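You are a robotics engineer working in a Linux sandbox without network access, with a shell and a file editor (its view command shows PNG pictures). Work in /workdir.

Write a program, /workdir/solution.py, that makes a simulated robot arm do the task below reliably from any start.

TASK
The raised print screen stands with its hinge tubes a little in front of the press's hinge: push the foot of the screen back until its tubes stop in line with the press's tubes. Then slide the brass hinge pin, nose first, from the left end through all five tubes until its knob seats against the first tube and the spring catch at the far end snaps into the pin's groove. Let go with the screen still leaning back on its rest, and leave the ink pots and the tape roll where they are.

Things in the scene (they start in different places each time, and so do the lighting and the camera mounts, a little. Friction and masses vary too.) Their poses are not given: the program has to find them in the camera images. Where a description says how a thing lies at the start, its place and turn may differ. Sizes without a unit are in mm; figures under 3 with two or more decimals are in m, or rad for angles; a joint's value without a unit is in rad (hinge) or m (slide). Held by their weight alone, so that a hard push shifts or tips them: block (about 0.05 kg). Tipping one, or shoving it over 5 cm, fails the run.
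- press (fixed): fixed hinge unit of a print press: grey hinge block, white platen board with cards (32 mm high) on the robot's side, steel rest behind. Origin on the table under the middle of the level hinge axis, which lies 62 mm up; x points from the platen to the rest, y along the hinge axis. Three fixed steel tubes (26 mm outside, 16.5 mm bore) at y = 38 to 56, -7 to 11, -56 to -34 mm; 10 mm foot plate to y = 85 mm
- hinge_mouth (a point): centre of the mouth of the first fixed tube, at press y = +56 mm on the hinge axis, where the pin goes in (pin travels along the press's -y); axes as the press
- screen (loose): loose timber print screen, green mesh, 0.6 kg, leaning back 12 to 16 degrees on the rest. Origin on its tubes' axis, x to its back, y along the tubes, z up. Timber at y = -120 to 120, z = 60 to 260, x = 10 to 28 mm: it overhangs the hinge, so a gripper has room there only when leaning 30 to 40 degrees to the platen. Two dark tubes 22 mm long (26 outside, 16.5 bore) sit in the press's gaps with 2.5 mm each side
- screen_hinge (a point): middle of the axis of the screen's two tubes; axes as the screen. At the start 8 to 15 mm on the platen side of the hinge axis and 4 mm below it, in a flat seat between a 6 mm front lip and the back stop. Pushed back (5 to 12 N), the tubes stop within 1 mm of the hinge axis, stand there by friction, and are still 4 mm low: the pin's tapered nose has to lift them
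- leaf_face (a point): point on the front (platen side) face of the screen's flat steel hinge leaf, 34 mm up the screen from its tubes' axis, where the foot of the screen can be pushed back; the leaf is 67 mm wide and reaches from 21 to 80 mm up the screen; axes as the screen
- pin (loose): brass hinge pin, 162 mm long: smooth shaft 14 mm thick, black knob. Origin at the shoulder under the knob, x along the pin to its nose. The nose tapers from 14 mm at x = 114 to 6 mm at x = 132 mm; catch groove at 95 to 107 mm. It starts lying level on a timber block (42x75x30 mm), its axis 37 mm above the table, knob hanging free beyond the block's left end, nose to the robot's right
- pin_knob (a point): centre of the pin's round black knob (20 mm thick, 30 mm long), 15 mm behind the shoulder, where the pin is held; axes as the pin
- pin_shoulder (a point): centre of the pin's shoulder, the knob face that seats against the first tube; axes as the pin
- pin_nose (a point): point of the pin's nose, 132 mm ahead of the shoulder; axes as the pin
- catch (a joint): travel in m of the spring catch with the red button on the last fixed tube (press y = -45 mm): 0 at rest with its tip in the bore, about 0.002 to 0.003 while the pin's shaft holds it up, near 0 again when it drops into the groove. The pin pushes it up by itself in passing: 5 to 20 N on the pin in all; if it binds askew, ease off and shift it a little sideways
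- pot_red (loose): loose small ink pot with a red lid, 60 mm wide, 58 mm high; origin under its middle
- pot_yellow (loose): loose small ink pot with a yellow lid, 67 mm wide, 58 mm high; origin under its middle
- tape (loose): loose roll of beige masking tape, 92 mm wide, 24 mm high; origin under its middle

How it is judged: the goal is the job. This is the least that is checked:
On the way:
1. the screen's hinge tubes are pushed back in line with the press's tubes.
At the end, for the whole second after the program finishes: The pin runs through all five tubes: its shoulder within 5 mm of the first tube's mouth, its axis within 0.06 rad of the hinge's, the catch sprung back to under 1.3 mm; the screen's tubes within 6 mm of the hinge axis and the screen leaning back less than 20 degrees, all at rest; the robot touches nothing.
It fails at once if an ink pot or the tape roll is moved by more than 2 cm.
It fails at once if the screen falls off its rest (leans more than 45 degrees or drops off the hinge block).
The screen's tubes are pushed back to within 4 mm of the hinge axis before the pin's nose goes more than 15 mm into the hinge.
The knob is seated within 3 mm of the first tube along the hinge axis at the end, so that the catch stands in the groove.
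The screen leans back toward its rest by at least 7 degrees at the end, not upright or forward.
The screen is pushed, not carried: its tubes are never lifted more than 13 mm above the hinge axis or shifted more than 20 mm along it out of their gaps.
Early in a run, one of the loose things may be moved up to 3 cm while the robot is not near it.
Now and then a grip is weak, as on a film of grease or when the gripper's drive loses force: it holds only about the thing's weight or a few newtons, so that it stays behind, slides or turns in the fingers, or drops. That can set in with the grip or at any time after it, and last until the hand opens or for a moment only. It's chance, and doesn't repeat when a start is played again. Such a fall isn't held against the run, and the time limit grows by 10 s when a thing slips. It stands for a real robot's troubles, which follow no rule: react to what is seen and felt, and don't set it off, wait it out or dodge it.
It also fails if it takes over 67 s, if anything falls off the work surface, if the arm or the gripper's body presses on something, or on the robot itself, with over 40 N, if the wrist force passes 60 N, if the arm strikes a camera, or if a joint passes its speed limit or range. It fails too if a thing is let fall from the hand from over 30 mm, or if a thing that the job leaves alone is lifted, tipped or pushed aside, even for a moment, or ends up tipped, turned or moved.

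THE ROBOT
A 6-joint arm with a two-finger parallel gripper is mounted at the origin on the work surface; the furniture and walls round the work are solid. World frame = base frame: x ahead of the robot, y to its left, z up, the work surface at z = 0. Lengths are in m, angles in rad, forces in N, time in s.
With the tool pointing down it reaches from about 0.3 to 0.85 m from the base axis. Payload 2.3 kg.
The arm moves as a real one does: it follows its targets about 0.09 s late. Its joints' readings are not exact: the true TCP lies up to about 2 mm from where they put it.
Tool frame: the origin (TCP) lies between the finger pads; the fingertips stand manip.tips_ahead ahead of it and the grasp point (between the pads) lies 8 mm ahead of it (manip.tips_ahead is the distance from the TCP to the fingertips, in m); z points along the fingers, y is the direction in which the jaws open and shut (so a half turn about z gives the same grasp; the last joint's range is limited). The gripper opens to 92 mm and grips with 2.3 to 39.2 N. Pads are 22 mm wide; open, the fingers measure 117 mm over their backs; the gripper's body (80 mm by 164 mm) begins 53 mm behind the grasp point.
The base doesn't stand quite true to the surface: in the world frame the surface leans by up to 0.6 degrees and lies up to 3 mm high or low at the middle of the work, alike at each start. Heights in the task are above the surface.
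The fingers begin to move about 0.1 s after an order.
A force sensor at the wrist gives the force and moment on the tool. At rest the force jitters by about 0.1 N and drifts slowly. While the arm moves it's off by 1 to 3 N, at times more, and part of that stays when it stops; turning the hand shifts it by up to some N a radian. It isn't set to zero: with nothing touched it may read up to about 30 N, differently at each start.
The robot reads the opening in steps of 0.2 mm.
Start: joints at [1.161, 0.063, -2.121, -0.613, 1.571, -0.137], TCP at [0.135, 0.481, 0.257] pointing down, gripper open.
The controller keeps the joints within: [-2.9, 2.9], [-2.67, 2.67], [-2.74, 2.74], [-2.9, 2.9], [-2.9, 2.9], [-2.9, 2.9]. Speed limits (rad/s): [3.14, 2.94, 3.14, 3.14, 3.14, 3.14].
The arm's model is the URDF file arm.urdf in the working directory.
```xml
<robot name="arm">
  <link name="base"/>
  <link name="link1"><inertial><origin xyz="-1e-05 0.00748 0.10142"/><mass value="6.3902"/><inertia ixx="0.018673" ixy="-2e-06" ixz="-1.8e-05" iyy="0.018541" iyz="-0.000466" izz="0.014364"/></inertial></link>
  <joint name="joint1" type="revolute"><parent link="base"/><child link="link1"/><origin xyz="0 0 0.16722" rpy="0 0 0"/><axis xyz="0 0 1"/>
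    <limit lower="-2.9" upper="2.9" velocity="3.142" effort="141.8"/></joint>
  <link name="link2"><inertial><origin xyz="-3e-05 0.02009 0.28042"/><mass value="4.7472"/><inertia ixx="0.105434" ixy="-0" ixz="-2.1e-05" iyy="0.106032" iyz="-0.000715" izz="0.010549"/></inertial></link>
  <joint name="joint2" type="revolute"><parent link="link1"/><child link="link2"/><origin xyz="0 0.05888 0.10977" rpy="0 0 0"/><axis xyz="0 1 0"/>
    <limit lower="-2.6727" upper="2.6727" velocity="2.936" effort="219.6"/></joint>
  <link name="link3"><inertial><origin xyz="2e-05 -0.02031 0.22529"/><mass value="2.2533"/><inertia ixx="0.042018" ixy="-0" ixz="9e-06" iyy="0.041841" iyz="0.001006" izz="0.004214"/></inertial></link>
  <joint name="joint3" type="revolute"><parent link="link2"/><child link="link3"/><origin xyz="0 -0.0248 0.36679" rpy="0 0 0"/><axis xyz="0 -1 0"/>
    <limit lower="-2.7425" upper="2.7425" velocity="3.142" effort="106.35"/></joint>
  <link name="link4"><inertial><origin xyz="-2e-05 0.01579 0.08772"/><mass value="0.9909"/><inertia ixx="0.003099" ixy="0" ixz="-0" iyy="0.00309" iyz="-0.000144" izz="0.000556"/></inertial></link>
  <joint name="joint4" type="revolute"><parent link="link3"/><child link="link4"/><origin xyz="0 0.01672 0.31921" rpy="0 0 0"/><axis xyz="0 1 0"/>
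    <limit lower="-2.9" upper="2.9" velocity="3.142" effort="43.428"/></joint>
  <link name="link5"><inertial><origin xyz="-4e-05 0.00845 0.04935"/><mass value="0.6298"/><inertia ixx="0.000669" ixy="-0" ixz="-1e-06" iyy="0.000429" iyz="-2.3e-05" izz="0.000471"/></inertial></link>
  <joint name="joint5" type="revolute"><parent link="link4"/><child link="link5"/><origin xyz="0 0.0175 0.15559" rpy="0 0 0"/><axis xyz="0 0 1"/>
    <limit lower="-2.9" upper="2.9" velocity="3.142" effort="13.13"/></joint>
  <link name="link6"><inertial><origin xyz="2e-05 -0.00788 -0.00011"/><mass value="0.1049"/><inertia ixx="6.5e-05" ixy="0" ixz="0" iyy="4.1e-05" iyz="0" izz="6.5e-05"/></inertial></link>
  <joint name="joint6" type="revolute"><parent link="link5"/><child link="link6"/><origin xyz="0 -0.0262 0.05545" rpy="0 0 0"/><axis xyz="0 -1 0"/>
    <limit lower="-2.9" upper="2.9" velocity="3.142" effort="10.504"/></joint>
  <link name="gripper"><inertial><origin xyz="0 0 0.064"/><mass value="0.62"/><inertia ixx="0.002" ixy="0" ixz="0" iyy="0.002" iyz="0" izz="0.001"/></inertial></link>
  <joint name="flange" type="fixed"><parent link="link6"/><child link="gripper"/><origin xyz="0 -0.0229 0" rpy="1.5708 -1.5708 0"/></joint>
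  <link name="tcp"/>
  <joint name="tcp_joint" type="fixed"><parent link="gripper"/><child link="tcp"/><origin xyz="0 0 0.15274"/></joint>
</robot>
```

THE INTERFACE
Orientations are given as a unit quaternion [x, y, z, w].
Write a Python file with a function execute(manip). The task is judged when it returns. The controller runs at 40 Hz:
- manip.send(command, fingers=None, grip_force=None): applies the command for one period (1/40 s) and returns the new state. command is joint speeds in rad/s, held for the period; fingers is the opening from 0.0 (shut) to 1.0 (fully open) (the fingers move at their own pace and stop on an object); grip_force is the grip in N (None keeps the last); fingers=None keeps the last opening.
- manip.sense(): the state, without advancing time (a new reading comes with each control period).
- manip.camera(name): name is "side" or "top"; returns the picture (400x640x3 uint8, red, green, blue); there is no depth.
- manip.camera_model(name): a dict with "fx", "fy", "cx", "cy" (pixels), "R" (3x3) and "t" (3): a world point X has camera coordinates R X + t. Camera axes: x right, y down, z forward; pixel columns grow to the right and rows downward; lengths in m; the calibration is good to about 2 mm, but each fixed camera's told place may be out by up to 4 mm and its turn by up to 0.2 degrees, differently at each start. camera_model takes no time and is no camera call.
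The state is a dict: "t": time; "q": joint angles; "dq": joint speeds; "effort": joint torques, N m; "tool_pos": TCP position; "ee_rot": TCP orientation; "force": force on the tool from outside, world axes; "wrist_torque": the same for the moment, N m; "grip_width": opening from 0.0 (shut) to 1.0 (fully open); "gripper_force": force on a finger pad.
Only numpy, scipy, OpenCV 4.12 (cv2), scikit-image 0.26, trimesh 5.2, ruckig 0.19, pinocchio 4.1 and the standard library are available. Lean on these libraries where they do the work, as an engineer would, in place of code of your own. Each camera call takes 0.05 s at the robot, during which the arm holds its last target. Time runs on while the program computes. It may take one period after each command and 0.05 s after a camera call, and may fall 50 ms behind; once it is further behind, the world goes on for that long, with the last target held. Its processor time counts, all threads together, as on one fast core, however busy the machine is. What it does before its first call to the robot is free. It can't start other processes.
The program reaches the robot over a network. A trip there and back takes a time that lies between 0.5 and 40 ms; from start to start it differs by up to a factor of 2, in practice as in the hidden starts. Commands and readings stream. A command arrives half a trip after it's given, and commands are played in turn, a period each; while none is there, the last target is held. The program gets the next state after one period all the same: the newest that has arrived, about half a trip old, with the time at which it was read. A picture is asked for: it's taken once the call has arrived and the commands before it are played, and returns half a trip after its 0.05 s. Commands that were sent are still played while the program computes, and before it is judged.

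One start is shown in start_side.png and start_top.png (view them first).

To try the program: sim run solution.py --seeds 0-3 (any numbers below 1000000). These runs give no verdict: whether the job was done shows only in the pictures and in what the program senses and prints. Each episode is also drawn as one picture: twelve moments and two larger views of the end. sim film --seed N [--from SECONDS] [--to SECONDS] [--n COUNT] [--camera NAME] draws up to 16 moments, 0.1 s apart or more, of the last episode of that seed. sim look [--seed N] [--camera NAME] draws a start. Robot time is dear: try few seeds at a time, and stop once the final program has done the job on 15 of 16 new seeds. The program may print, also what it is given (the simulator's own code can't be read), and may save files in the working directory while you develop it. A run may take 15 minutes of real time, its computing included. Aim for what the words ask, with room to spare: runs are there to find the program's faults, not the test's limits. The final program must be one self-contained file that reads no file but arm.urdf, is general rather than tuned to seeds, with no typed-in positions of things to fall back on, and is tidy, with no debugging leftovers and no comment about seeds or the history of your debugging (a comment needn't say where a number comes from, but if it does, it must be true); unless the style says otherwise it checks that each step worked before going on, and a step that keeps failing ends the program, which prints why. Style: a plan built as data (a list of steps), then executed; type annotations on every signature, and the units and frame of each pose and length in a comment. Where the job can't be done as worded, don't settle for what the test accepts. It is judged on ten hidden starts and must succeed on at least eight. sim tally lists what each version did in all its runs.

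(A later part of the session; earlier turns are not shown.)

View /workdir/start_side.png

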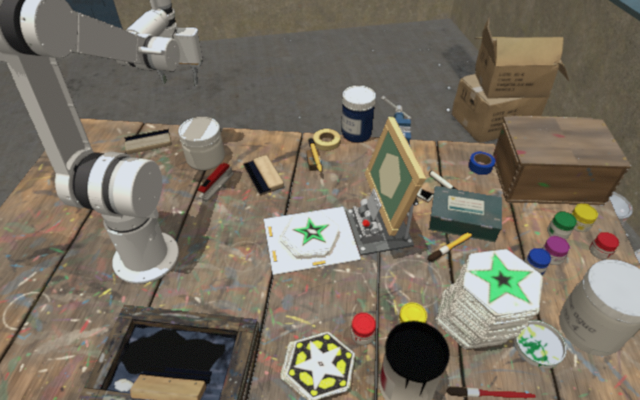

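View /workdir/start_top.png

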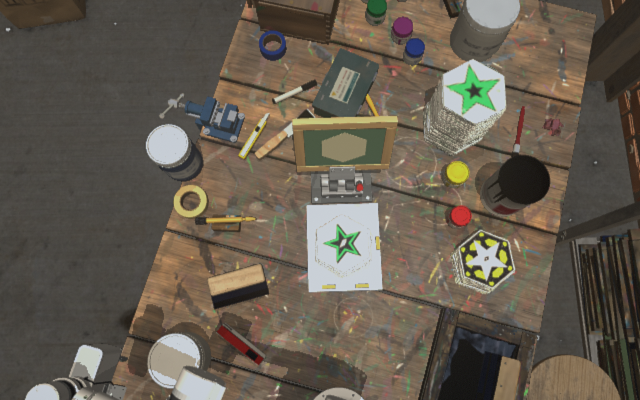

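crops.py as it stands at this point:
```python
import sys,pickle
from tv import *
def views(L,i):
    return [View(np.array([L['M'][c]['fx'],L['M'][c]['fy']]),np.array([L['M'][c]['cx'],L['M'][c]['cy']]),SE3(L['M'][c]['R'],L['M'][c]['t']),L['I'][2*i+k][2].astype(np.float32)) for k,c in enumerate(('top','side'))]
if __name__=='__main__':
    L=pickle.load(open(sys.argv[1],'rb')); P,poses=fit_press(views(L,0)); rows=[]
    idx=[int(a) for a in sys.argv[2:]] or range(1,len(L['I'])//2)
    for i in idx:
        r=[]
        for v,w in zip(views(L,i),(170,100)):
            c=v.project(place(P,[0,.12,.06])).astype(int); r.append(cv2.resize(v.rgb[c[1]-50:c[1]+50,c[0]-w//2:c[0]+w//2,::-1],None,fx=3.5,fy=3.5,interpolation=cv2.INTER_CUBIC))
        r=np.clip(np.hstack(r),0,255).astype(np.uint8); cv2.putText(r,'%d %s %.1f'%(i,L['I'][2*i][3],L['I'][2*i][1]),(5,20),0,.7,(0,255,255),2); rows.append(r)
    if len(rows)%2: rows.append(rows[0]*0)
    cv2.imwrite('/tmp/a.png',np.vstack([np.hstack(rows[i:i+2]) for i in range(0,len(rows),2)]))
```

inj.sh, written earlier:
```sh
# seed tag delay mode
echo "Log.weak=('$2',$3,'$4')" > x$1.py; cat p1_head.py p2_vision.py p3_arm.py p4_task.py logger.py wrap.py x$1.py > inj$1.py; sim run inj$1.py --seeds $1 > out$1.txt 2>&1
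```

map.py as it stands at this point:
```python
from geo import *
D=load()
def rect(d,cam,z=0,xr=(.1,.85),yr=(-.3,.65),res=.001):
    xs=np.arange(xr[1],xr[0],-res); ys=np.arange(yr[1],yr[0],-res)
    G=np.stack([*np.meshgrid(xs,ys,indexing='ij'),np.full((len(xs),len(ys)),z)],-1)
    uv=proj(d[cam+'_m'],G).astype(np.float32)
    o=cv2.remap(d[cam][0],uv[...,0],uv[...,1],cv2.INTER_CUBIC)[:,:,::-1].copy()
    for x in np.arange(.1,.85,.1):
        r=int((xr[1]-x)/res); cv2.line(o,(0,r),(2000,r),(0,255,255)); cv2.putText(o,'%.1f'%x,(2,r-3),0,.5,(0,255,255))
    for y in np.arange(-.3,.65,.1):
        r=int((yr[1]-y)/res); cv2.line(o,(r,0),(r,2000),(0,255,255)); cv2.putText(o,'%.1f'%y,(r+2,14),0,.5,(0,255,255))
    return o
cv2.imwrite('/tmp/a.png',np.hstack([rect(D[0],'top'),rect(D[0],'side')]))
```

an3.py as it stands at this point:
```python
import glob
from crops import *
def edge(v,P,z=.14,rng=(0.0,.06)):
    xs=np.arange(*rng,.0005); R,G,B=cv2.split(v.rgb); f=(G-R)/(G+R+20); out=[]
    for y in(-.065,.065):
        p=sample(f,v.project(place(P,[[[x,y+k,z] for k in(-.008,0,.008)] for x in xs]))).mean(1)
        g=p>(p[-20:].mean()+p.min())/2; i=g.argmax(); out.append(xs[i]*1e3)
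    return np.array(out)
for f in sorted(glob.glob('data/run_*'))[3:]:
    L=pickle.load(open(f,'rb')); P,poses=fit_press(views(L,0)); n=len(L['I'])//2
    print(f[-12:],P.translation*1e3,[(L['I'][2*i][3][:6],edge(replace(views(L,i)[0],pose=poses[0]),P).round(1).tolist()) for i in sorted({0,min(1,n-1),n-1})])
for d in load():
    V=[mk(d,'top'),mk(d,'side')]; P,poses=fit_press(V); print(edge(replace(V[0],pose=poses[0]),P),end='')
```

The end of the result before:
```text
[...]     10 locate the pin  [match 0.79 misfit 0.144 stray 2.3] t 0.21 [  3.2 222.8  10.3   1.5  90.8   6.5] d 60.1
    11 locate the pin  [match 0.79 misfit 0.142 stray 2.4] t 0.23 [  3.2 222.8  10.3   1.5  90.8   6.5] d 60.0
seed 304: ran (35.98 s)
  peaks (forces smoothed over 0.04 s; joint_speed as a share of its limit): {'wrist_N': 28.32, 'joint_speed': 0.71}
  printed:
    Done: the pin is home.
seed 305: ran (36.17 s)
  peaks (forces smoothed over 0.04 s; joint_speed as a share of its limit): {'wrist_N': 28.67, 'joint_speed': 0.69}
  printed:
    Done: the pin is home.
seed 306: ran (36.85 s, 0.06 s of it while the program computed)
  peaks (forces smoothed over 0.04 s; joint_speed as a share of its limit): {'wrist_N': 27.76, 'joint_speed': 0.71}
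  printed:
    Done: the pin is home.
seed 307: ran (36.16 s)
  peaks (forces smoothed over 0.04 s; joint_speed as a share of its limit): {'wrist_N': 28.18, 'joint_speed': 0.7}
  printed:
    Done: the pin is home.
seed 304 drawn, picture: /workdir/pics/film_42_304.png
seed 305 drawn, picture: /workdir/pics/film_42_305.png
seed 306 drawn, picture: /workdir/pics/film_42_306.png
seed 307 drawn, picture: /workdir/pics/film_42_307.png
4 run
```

```bash
cd /workdir && cat > ends.py <<'E'
import sys,cv2,numpy as np,glob,os
rows=[]
for s in sys.argv[1:]:
    f=max(glob.glob(f'pics/film_*_{s}.png'),key=os.path.getmtime); im=cv2.imread(f)
    first=cv2.resize(im[50:225,100:300],None,fx=2.4,fy=2.4,interpolation=cv2.INTER_CUBIC)
    top=cv2.resize(im[775:985,120:520],None,fx=2,fy=2,interpolation=cv2.INTER_CUBIC)
    side=cv2.resize(im[775:1125,800:1200],None,fx=1.2,fy=1.2,interpolation=cv2.INTER_CUBIC)
    r=np.hstack([first,side,top]); cv2.putText(r,s,(5,25),0,.9,(0,255,255),2); rows.append(r)
cv2.imwrite('/tmp/a.png',np.vstack(rows))
E
python3 ends.py 304 305 306 307
```

View /tmp/a.png

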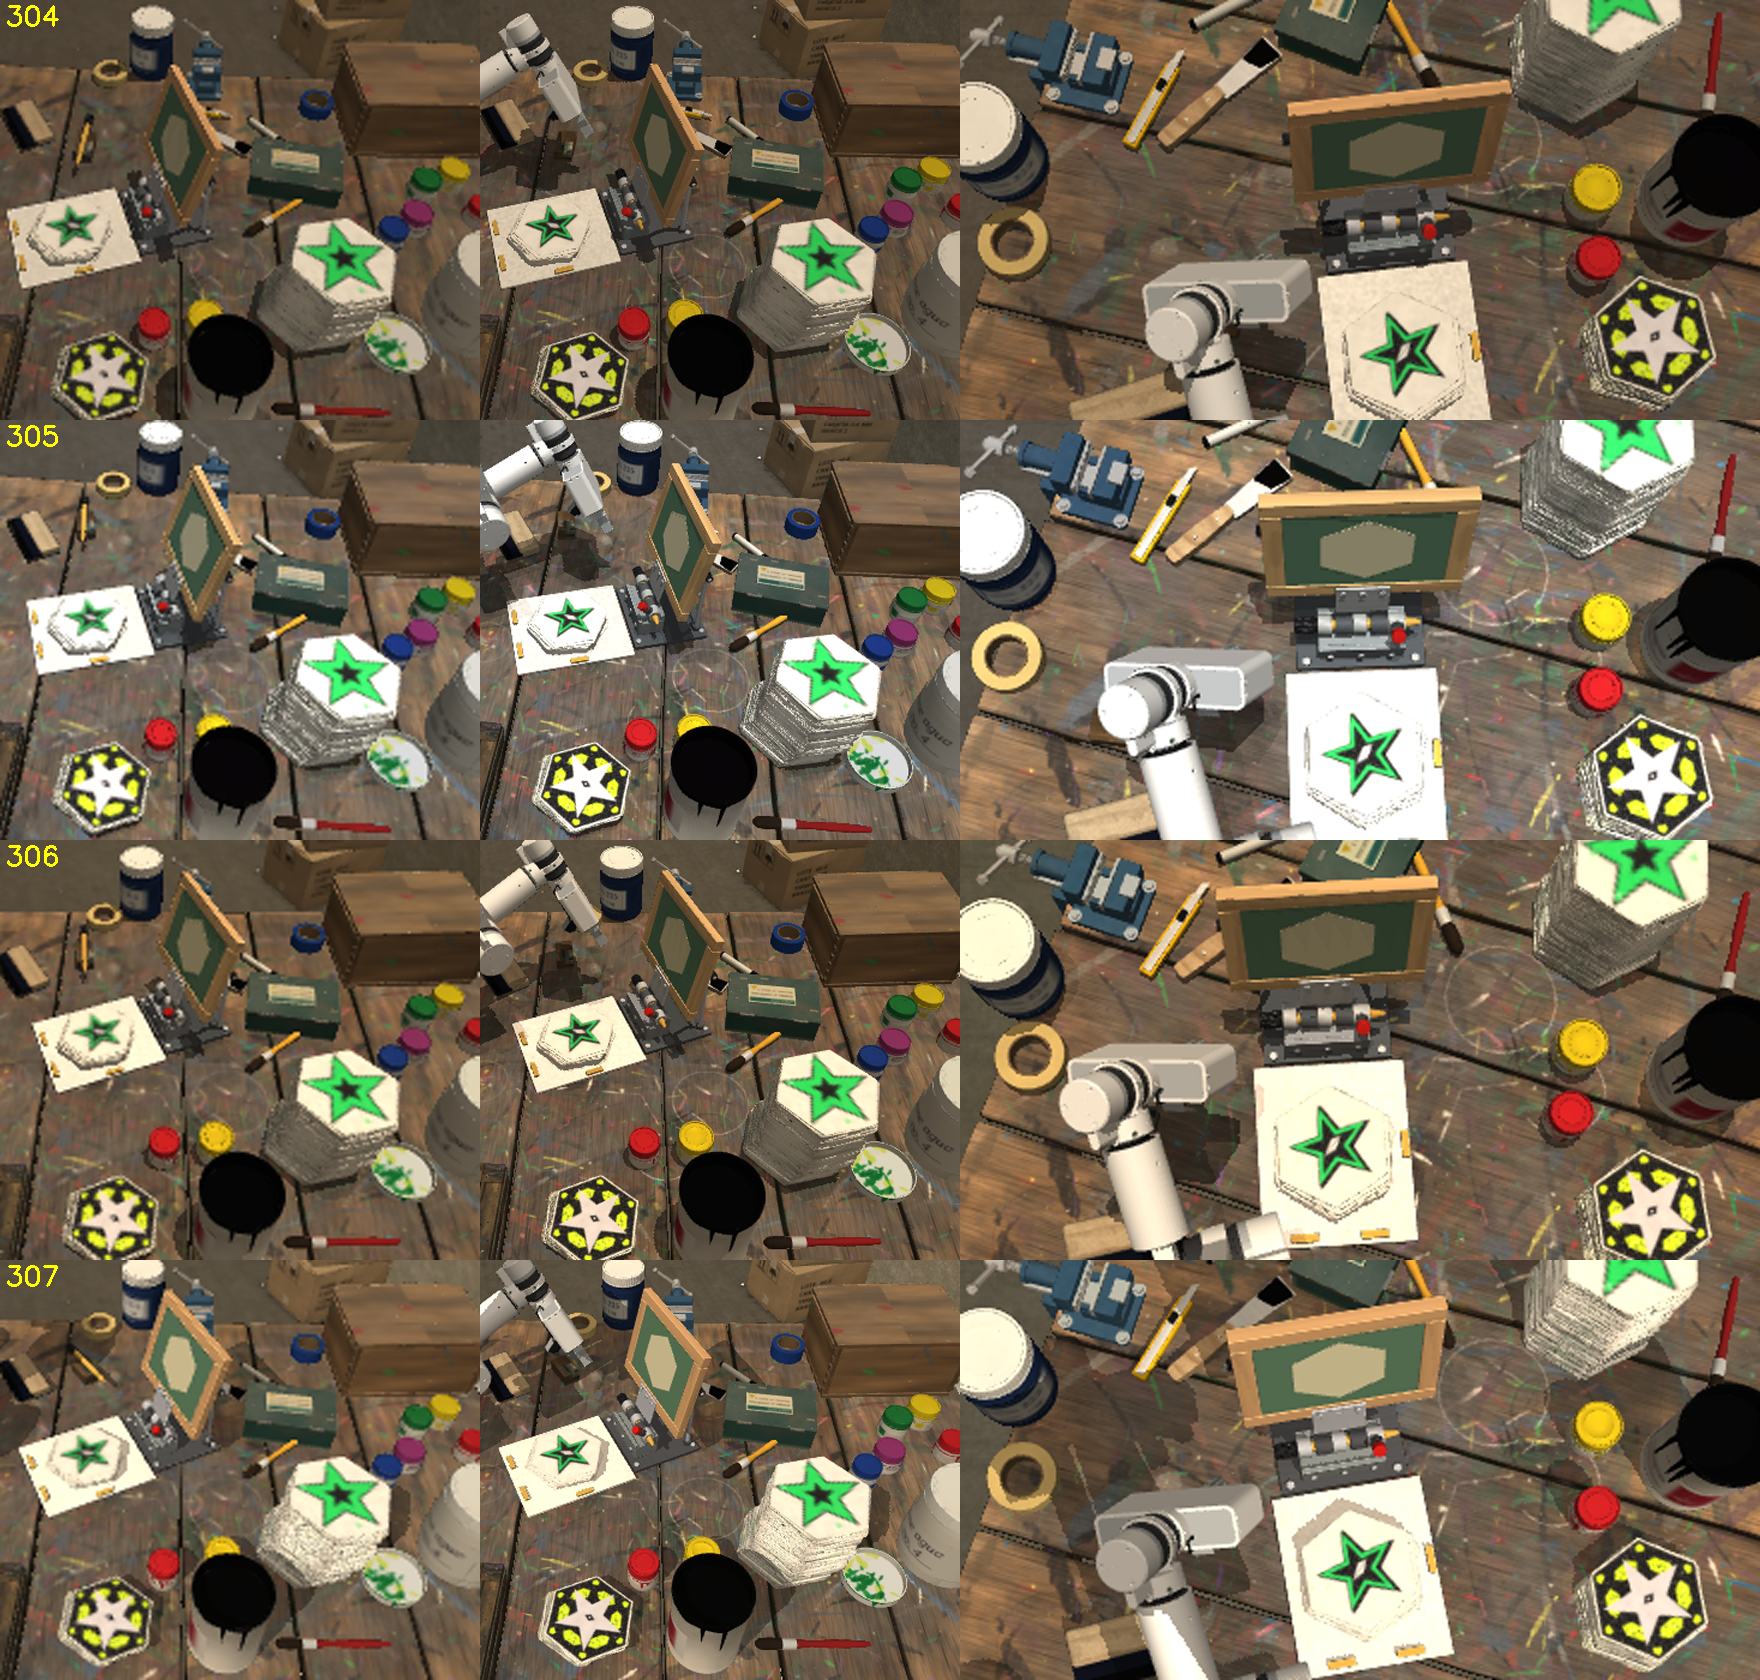

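```bash
cd /workdir && sim run solution.py --seeds 308-311 | grep -v drawn; python3 ends.py 308 309 310 311
```

View /tmp/a.png

```text
seed 308: ran (37.83 s, 0.11 s of it while the program computed)
  peaks (forces smoothed over 0.04 s; joint_speed as a share of its limit): {'wrist_N': 28.21, 'joint_speed': 0.7}
  printed:
    Done: the pin is home.
seed 309: ran (36.78 s, 0.06 s of it while the program computed)
  peaks (forces smoothed over 0.04 s; joint_speed as a share of its limit): {'wrist_N': 27.82, 'joint_speed': 0.69}
  printed:
    Done: the pin is home.
seed 310: ran (37.26 s)
  peaks (forces smoothed over 0.04 s; joint_speed as a share of its limit): {'wrist_N': 27.64, 'joint_speed': 0.71}
  printed:
    Done: the pin is home.
seed 311: ran (36.02 s, 0.09 s of it while the program computed)
  peaks (forces smoothed over 0.04 s; joint_speed as a share of its limit): {'wrist_N': 28.44, 'joint_speed': 0.7}
  printed:
    Done: the pin is home.
4 run
```

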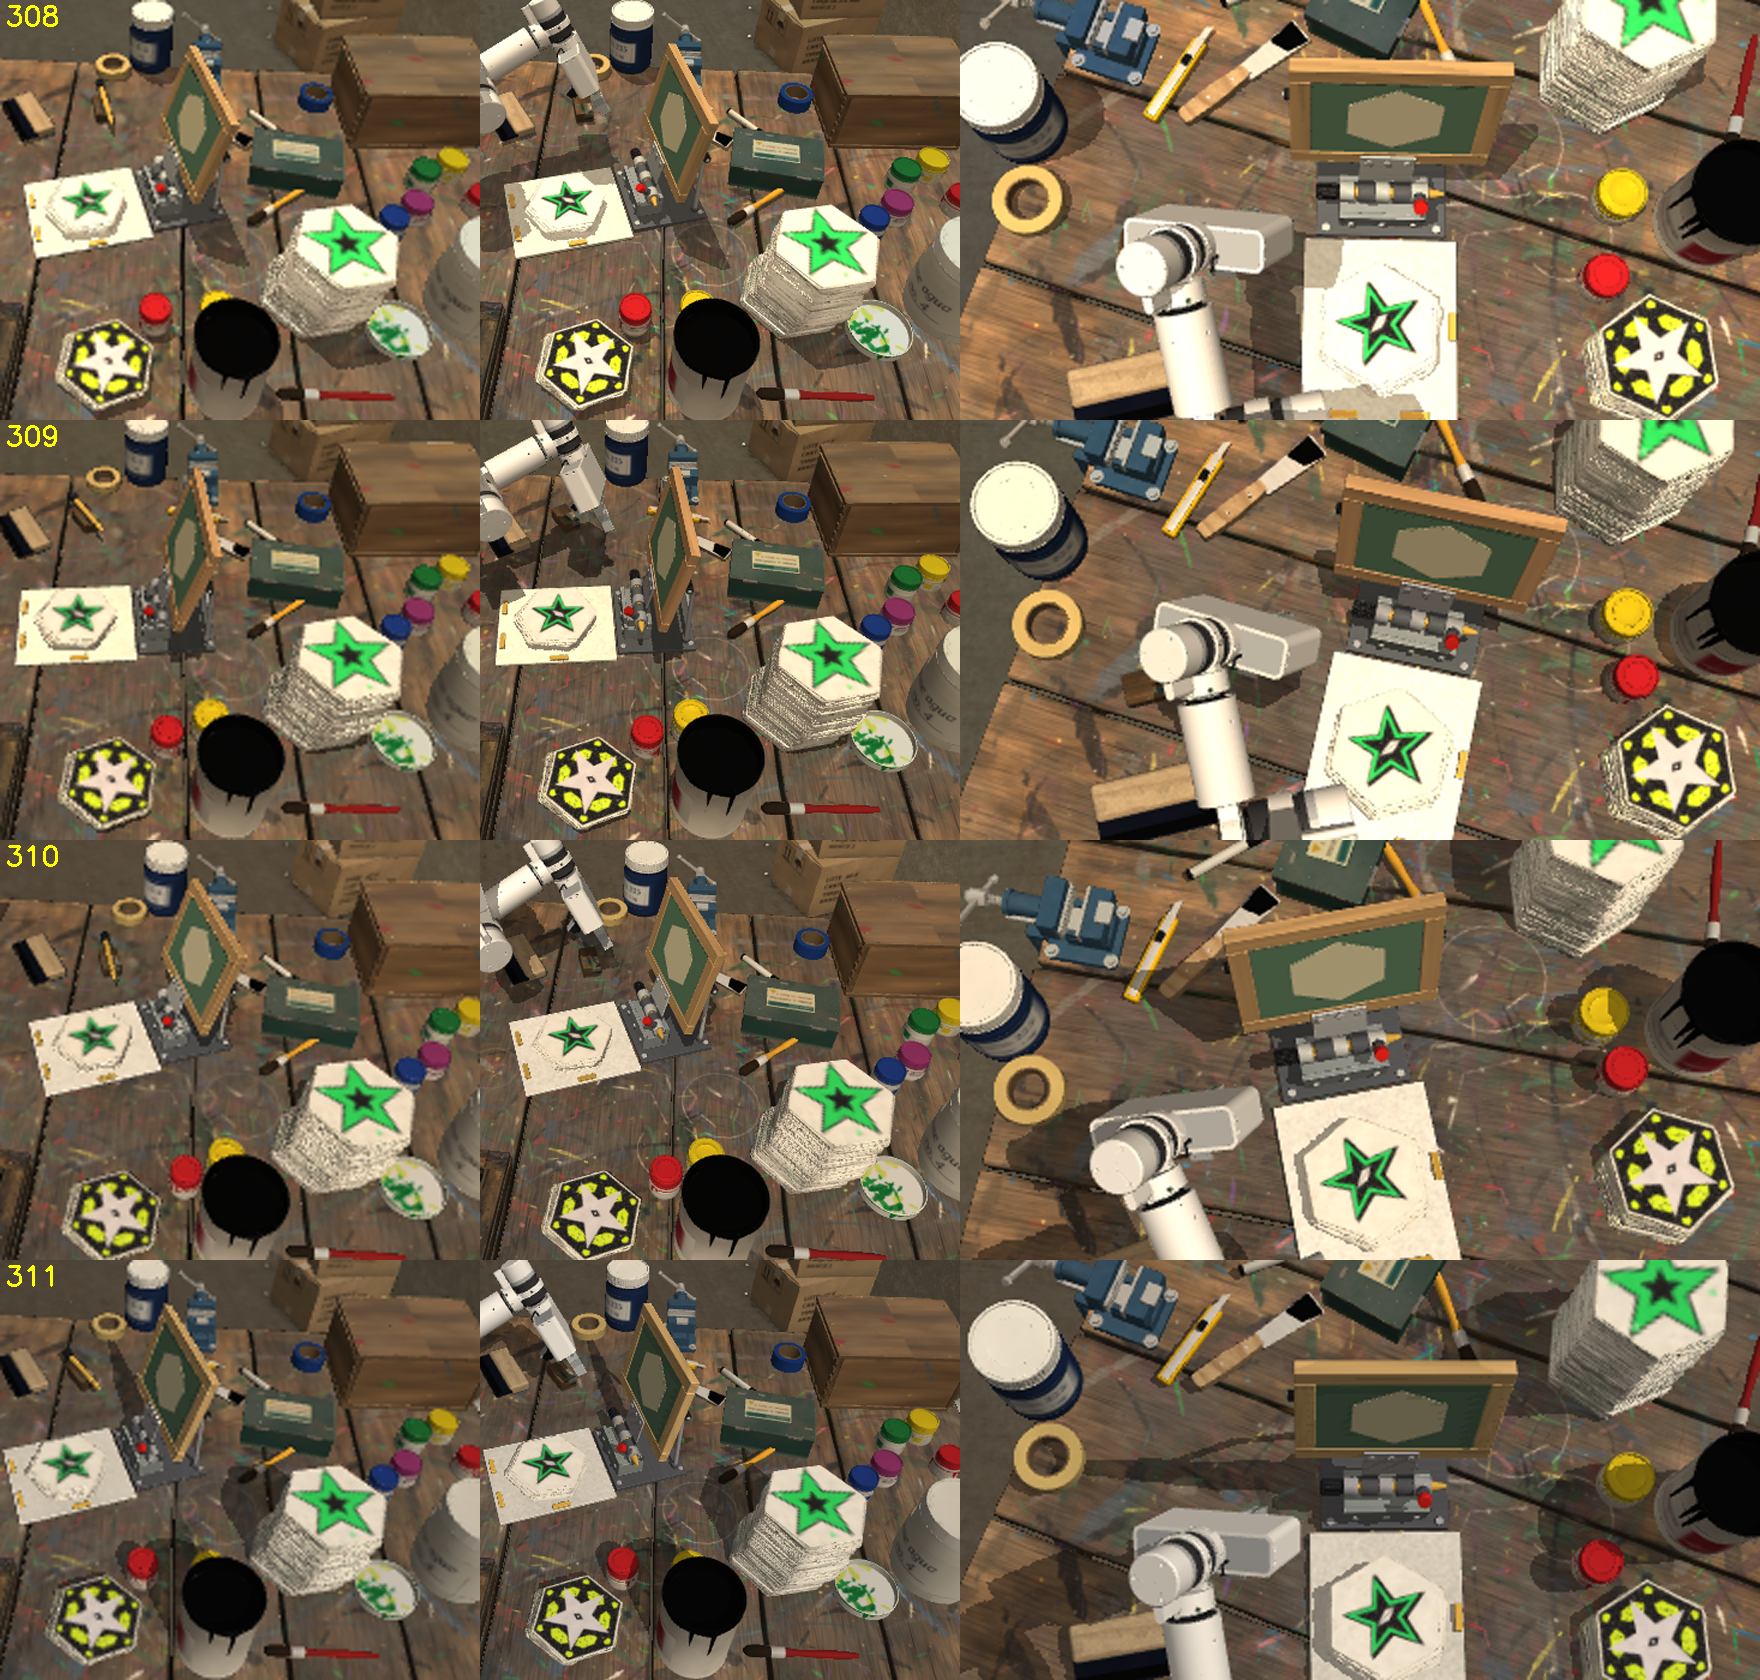

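```bash
cd /workdir && sim run solution.py --seeds 312-315 | grep -v drawn; python3 ends.py 312 313 314 315
```

View /tmp/a.png

```text
seed 312: ran (36.76 s)
  peaks (forces smoothed over 0.04 s; joint_speed as a share of its limit): {'wrist_N': 28.0, 'joint_speed': 0.67}
  printed:
    Done: the pin is home.
seed 313: ran (37.0 s, 0.05 s of it while the program computed)
  peaks (forces smoothed over 0.04 s; joint_speed as a share of its limit): {'wrist_N': 27.88, 'joint_speed': 0.69}
  printed:
    Done: the pin is home.
seed 314: ran (36.18 s, 0.19 s of it while the program computed)
  peaks (forces smoothed over 0.04 s; joint_speed as a share of its limit): {'wrist_N': 28.06, 'joint_speed': 0.69}
  printed:
    Done: the pin is home.
seed 315: ran (36.21 s, 0.07 s of it while the program computed)
  peaks (forces smoothed over 0.04 s; joint_speed as a share of its limit): {'wrist_N': 27.9, 'joint_speed': 0.7}
  printed:
    Done: the pin is home.
4 run
```

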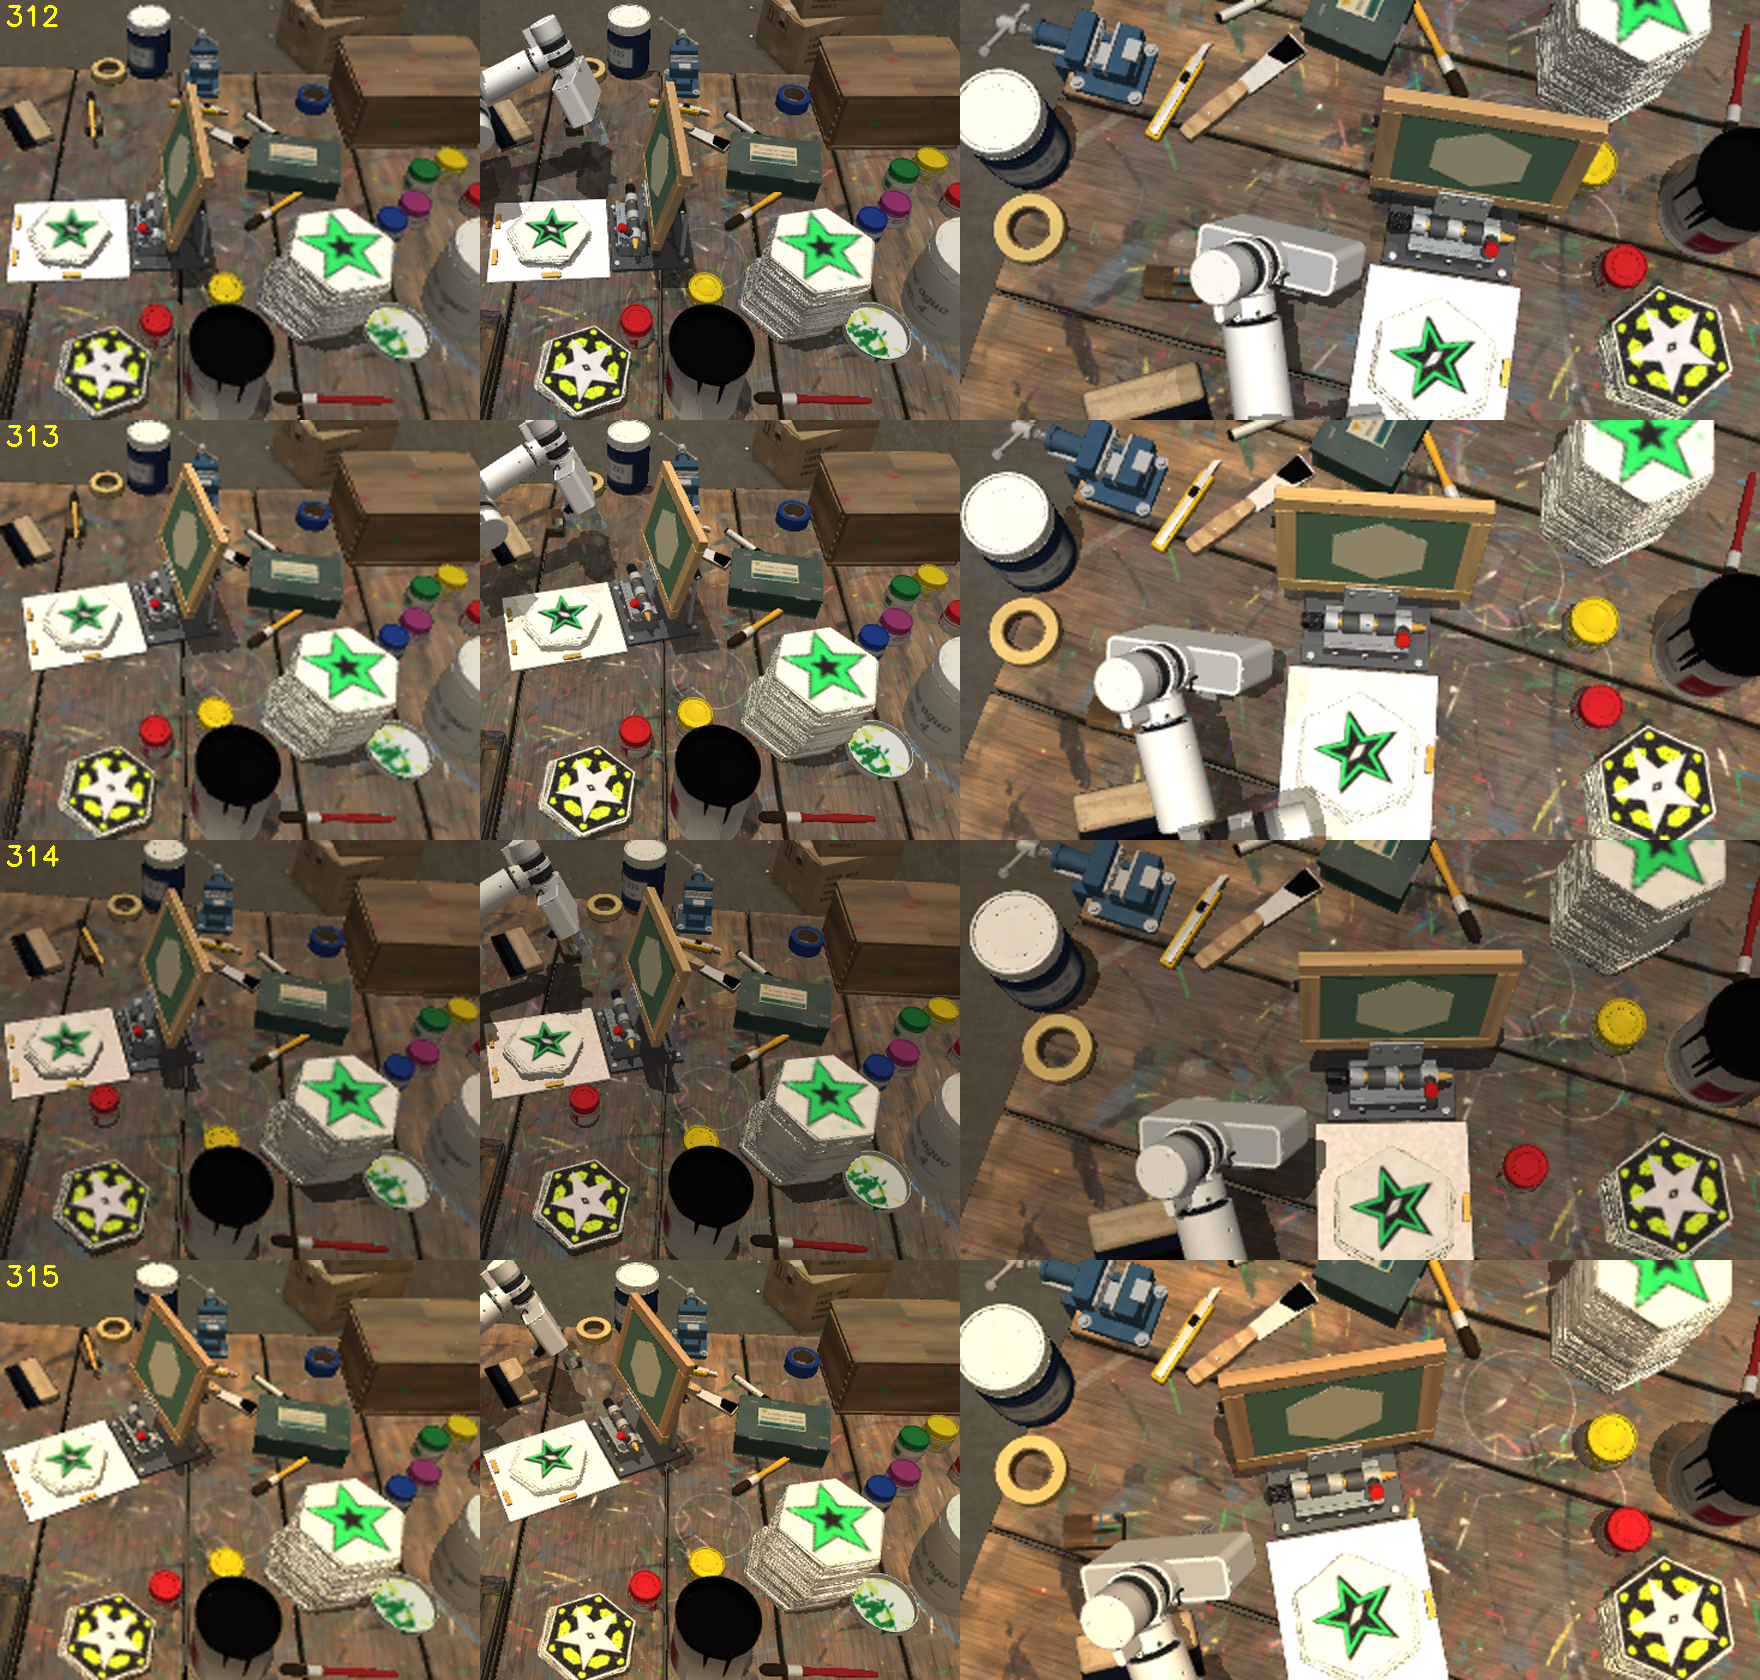

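```bash
cd /workdir && sim run solution.py --seeds 316-319 | grep -v drawn; sh inj.sh 300 carry 0.6 weak; cat out300.txt; python3 ends.py 316 317 318 319 300
```

View /tmp/a.png

```text
seed 316: ran (37.51 s)
  peaks (forces smoothed over 0.04 s; joint_speed as a share of its limit): {'wrist_N': 27.83, 'joint_speed': 0.68}
  printed:
    Done: the pin is home.
seed 317: ran (35.91 s)
  peaks (forces smoothed over 0.04 s; joint_speed as a share of its limit): {'wrist_N': 28.69, 'joint_speed': 0.69}
  printed:
    Done: the pin is home.
seed 318: ran (38.06 s)
  peaks (forces smoothed over 0.04 s; joint_speed as a share of its limit): {'wrist_N': 27.54, 'joint_speed': 0.68}
  printed:
    Done: the pin is home.
seed 319: ran (36.65 s, 0.07 s of it while the program computed)
  peaks (forces smoothed over 0.04 s; joint_speed as a share of its limit): {'wrist_N': 27.92, 'joint_speed': 0.7}
  printed:
    Done: the pin is home.
4 run
seed 300: ran (48.37 s, 0.47 s of it while the program computed)
  peaks (forces smoothed over 0.04 s; joint_speed as a share of its limit): {'wrist_N': 28.84, 'joint_speed': 0.71}
  printed:
    0.0 survey [match 0.76 misfit 0.107 stray 1.0] mesh [8.  7.5]  press [ 595.02 -117.86    1.12] 7.8 pin [476.58 179.85  36.44]
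    0.8 touch the hinge  mouth [-1.65 56.57 62.36]
    5.3 push the screen  leaf stop [17.35 -0.14 98.43]
    10.9 check the screen mesh [0. 0.]13.4 locate the pin [match 0.76 misfit 0.105 stray 0.7]  pin [479.36 180.73  36.47] [427.06  59.53  36.96]
    13.9 grasp16.4 lift  lift match 0.77 [ 4.29 -1.3 ]
    17.4 carry18.4 aim [match 0.79 misfit 0.153 stray 7.1]  held err [  1.26  -8.09   3.13   2.19   9.08 -62.31] open 20.0
    aim: the pin has slipped in the fingers
    23.6 locate the pin [match 0.79 misfit 0.157 stray 1.8]  pin [571.   103.06   9.84] [588.04 -27.81   7.02]
    24.9 grasp29.6 lift  lift match 0.78 [ 1.63 -0.61]
    30.7 carry31.1 aim [match 0.75 misfit 0.144 stray 2.1]  held err [ 2.3  -0.45  4.18  1.96 -0.37 -2.43] open 19.3
    31.6 thread  feel False -54.4  thread travel 59.6 side 54.0 top 57.5 kin 55.8
    36.8 release  released [  4.41 130.65  64.8 ]
    38.4 drive home  home 0.0745 6.2 True [-0.42 85.75 61.93]
    46.7 check the pin  nose 0.0205 gap 0.0 button [ 0.26 -0.4 ]
    Done: the pin is home.
    log data/run_1799223106.103.pk
seed 300 drawn, picture: /workdir/pics/film_55_300.png
1 run
```

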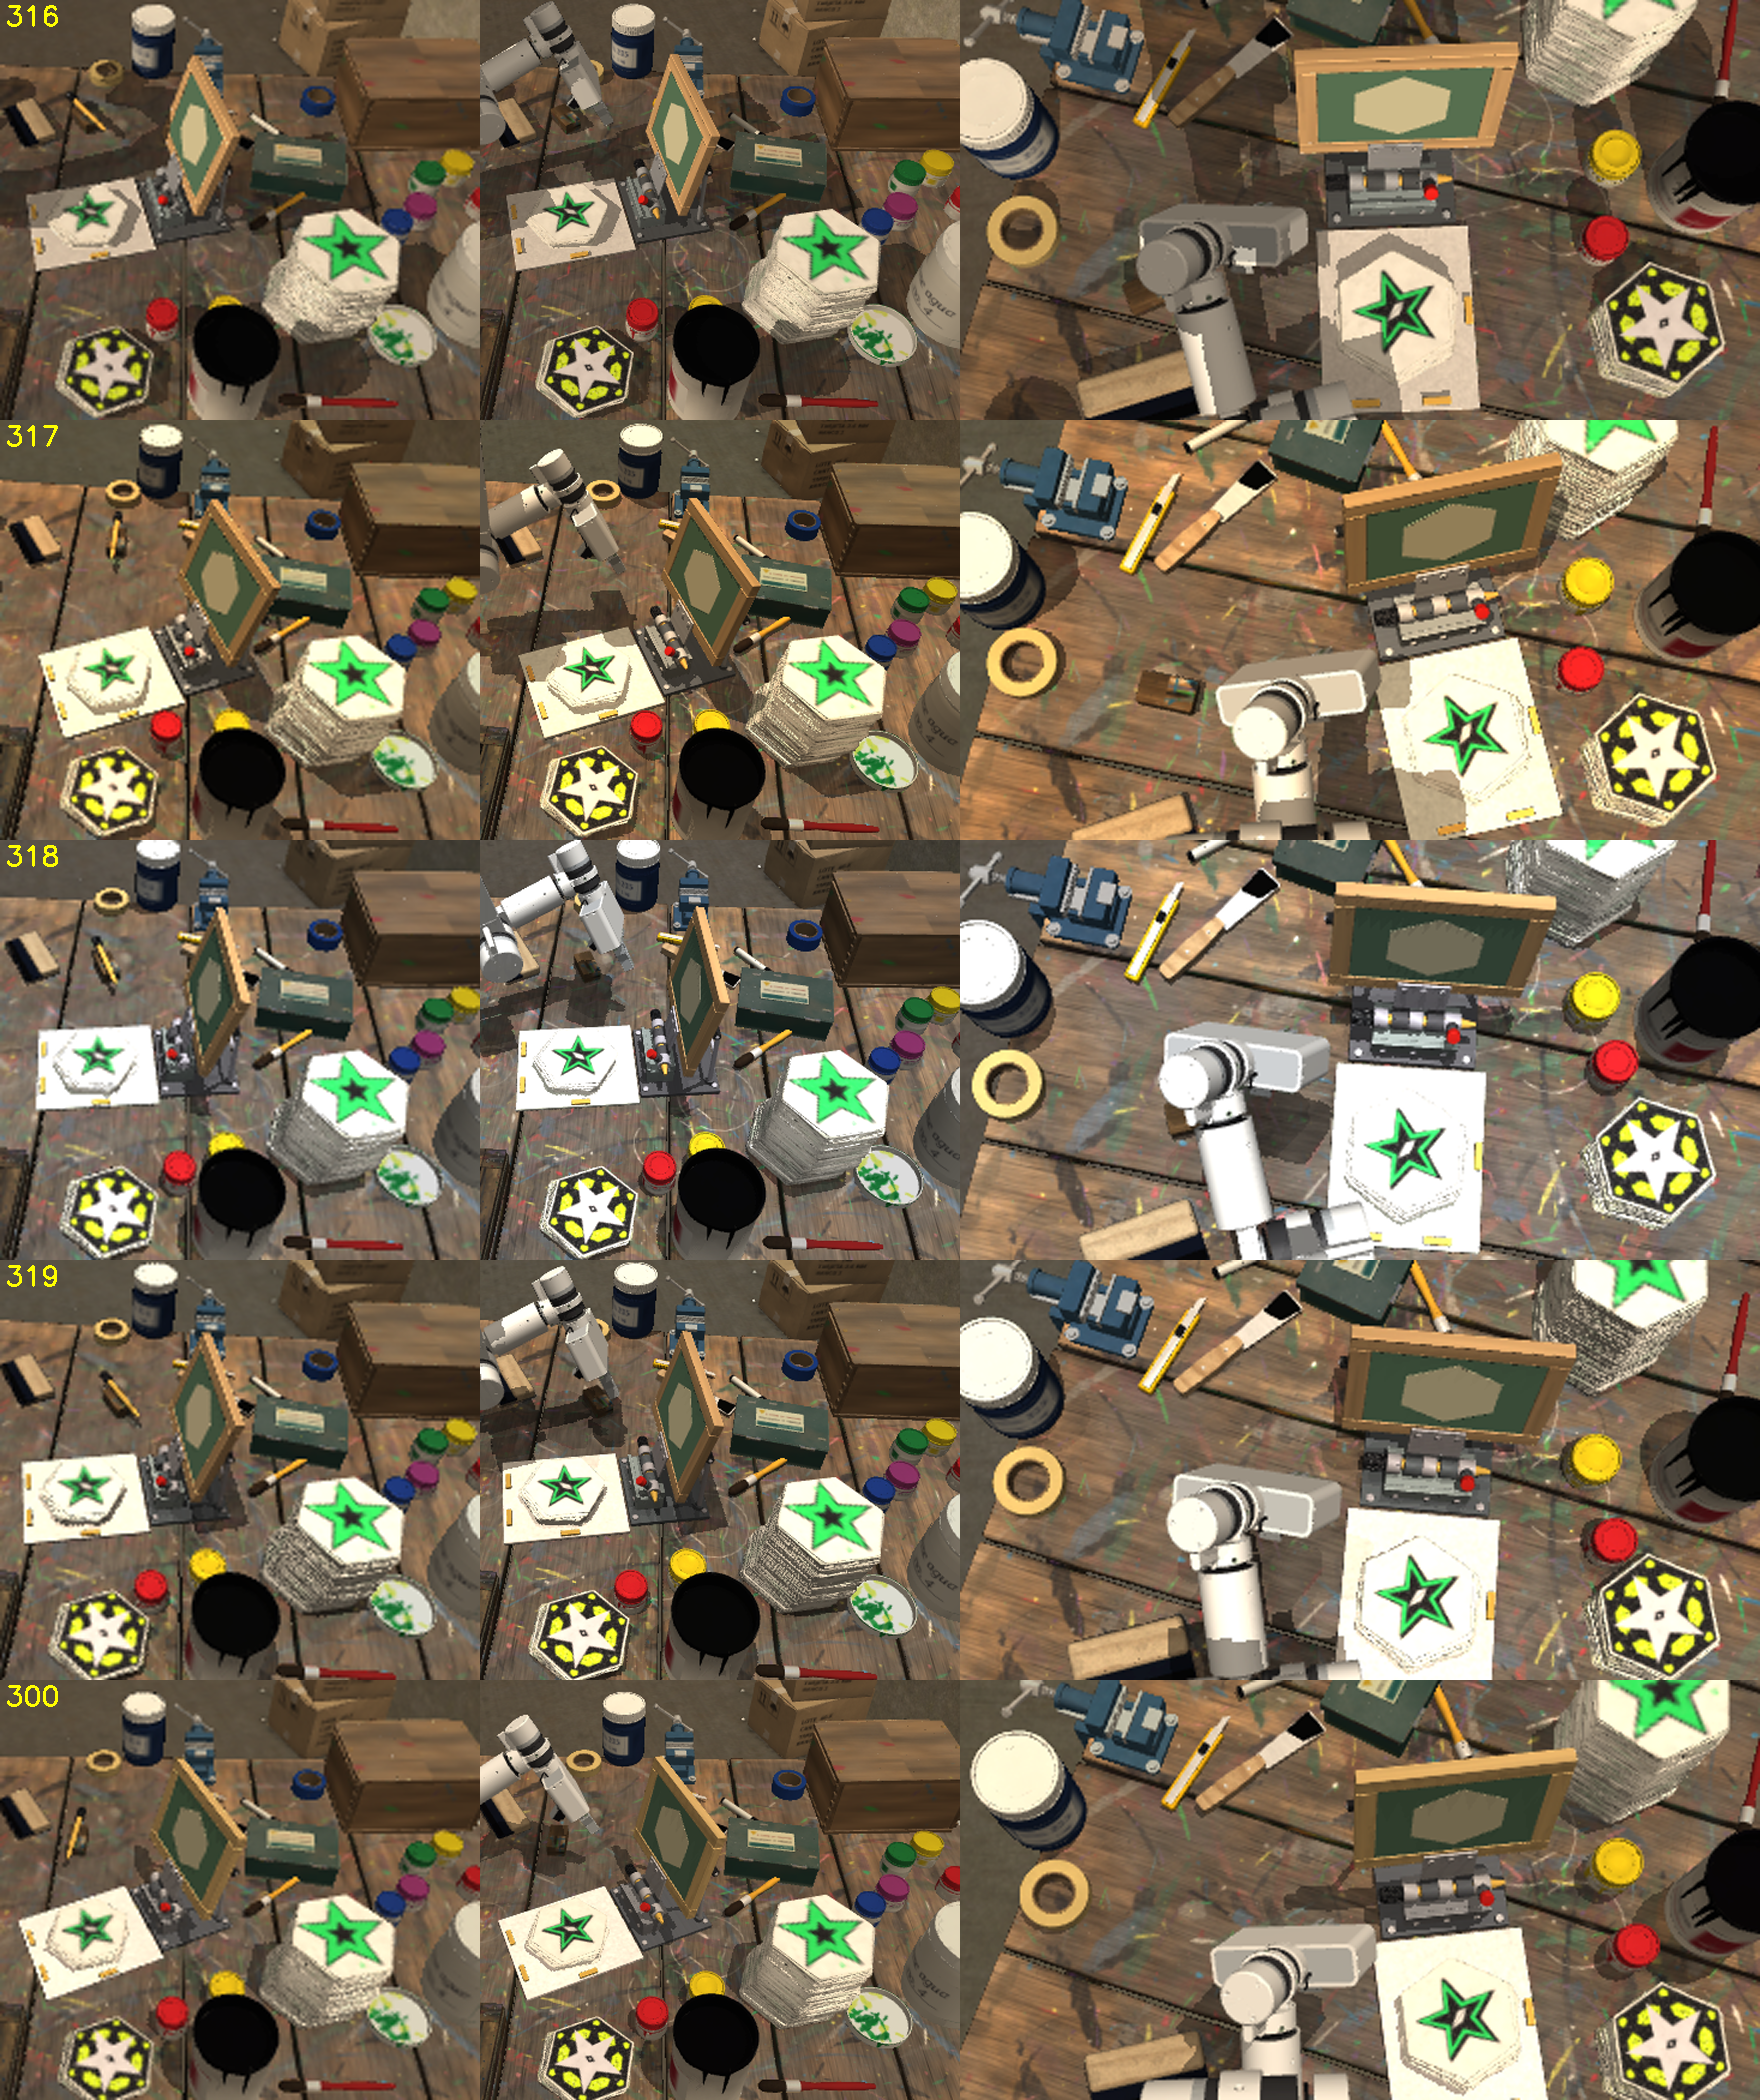

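```bash
cd /workdir && cat > an8.py <<'E'
import glob
from crops import *
np.set_printoptions(precision=2)
for f in sorted(glob.glob('data/run_*'))[-10:]:
    L=pickle.load(open(f,'rb')); P,poses=fit_press(views(L,0)); n=len(L['I'])//2
    if 'check the pin' not in L['I'][-1][3]: continue
    V=lambda i:[replace(v,pose=p) for v,p in zip(views(L,i),poses)]
    up=unit(BUTTON*(1,0,1)-(0,0,HINGE_HEIGHT))
    J=[v.project(place(P,BUTTON+.001*up))-v.project(place(P,BUTTON)) for v in V(0)]
    b=lambda i:[button_pixel(v,P) for v in V(i)]
    b0=b(0); out=[]
    for i in range(1,n):
        try: out.append([float((x-y)@j/(j@j)) for x,y,j in zip(b(i),b0,J)])
        except StepFailed: out.append([np.nan]*2)
    o=np.array(out); print(f[-12:],'px/mm',np.ravel(J),'\n  lift mm top',o[:,0],'\n  side',o[:,1])
E
python3 an8.py; sim tally | tail -40; grep -n -i 'seed\|DBG\|debug' solution.py; wc -l solution.py; python3 -m pyflakes solution.py 2>&1 | head
```

```text
21022.803.pk px/mm [ 0.1   0.18 -0.23 -0.09] 
  lift mm top [ 0.   -0.05 -0.04 -0.04 -0.   -0.02 -0.02 -0.02  1.91 -0.04] 
  side [ 0.02 -0.28 -0.26 -0.28 -0.31 -0.33 -0.33 -0.36  1.66 -0.34]
21031.186.pk px/mm [ 0.01  0.19 -0.26 -0.16] 
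  lift mm top [ 0.01  0.04  0.05  0.01  0.13  0.04  0.06  0.06  1.54 -0.71] 
  side [ 0.02 -0.14 -0.13 -0.13  0.11 -0.03  0.05  0.03  2.56  0.09]
21031.432.pk px/mm [-0.02  0.18 -0.25 -0.17] 
  lift mm top [-0.02 -0.02 -0.02 -0.02 -0.01 -0.08 -0.07 -0.06  2.63 -0.05] 
  side [ 0.01 -0.02 -0.04 -0.04 -0.07 -0.06 -0.06 -0.03  2.54 -0.09]
21060.955.pk px/mm [-0.04  0.21 -0.25 -0.17] 
  lift mm top [0.   0.72 0.71 0.7  0.72 0.68 0.72 0.71 0.69 0.7  0.69 0.69 0.71 0.71 2.9  0.51] 
  side [-0.    0.07  0.07  0.06  0.08  0.07  0.04  0.05  0.04  0.06  0.04  0.04  0.06  0.04  3.38  0.06]
21399.492.pk px/mm [ 0.02  0.18 -0.25 -0.15] 
  lift mm top [-0.   -0.   -0.01 -0.   -0.02 -0.   -0.02 -0.02 -0.01 -0.02 -1.72] 
  side [ 0.02 -0.03 -0.03 -0.01  0.01  0.01  0.02  0.34  0.01  0.04  0.02]
21426.655.pk px/mm [ 0.07  0.19 -0.26 -0.12] 
  lift mm top [-0.   -0.    0.02 -0.01  0.    0.02  0.03  0.01 -0.    0.01 -0.01 -0.06] 
  side [-0.01 -0.19 -0.2  -0.21 -0.19 -0.19 -0.19 -0.18 -0.19 -0.2  -0.23 -0.18]
21441.932.pk px/mm [ 0.01  0.19 -0.25 -0.16] 
  lift mm top [-0.01 -0.01 -0.03 -0.01 -0.01 -0.01 -0.   -0.01 -0.   -0.01 -0.02 -0.   -0.01 -0.03] 
  side [ 0.01 -0.21 -0.22 -0.22 -0.23 -0.24 -0.23 -0.21 -0.23 -0.23 -0.22 -0.21 -0.23 -0.2 ]
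21467.619.pk px/mm [ 0.06  0.19 -0.24 -0.13] 
  lift mm top [ 0.01  0.01  0.   -0.   -0.   -0.01  0.03  0.01  0.02  0.    0.02 -0.   -0.01 -0.    0.03 -0.29] 
  side [ 0.01 -0.12 -0.14 -0.12 -0.13 -0.16 -0.14 -0.13 -0.23 -0.23 -0.23 -0.25 -0.25 -0.24 -0.22 -0.21]
23106.103.pk px/mm [ 0.08  0.19 -0.24 -0.09] 
  lift mm top [ 0.03  0.05  0.04  0.06  0.04  0.06  0.03  0.04  0.07  0.05  0.02 -1.29] 
  side [ 0.02 -0.23 -0.26 -0.24 -0.27 -0.25 -0.26 -0.25 -0.22 -0.23 -0.23 -0.26]
versions 1-7: 17 runs
version 8, cap.py: 3 runs, on seeds 106,111,123; peak wrist force 0 N, highest fall 0 mm, largest shift of a thing to be left alone 0 mm
version 9, dev.py: 1 runs, on seeds 2; peak wrist force 25 N, highest fall 1 mm, largest shift of a thing to be left alone 0 mm
version 10, dev.py: 4 runs, on seeds 103,106,111,123; peak wrist force 30 N, highest fall 0 mm, largest shift of a thing to be left alone 0 mm
version 11, dev.py: 4 runs, on seeds 103,106,111,123; peak wrist force 44 N, highest fall 0 mm, largest shift of a thing to be left alone 0 mm
version 12, inj203.py: 1 runs, on seeds 203; peak wrist force 28 N, highest fall 26 mm, largest shift of a thing to be left alone 0 mm
version 13, inj201.py: 1 runs, on seeds 201; peak wrist force 32 N, highest fall 0 mm, largest shift of a thing to be left alone 0 mm
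version 14, inj200.py: 1 runs, on seeds 200; peak wrist force 28 N, highest fall 0 mm, largest shift of a thing to be left alone 0 mm
version 15, inj202.py: 1 runs, on seeds 202; peak wrist force 28 N, highest fall 0 mm, largest shift of a thing to be left alone 0 mm
version 16, solution.py: 4 runs, on seeds 300-303; peak wrist force 29 N, highest fall 0 mm, largest shift of a thing to be left alone 0 mm
version 17, inj300.py: 1 runs, on seeds 300; peak wrist force 28 N, highest fall 0 mm, largest shift of a thing to be left alone 0 mm
version 18, solution.py as it stands: 16 runs, on seeds 304-319; peak wrist force 29 N, highest fall 0 mm, largest shift of a thing to be left alone 0 mm
version 19, inj300.py: 1 runs, on seeds 300; peak wrist force 29 N, highest fall 0 mm, largest shift of a thing to be left alone 0 mm
908 solution.py
```

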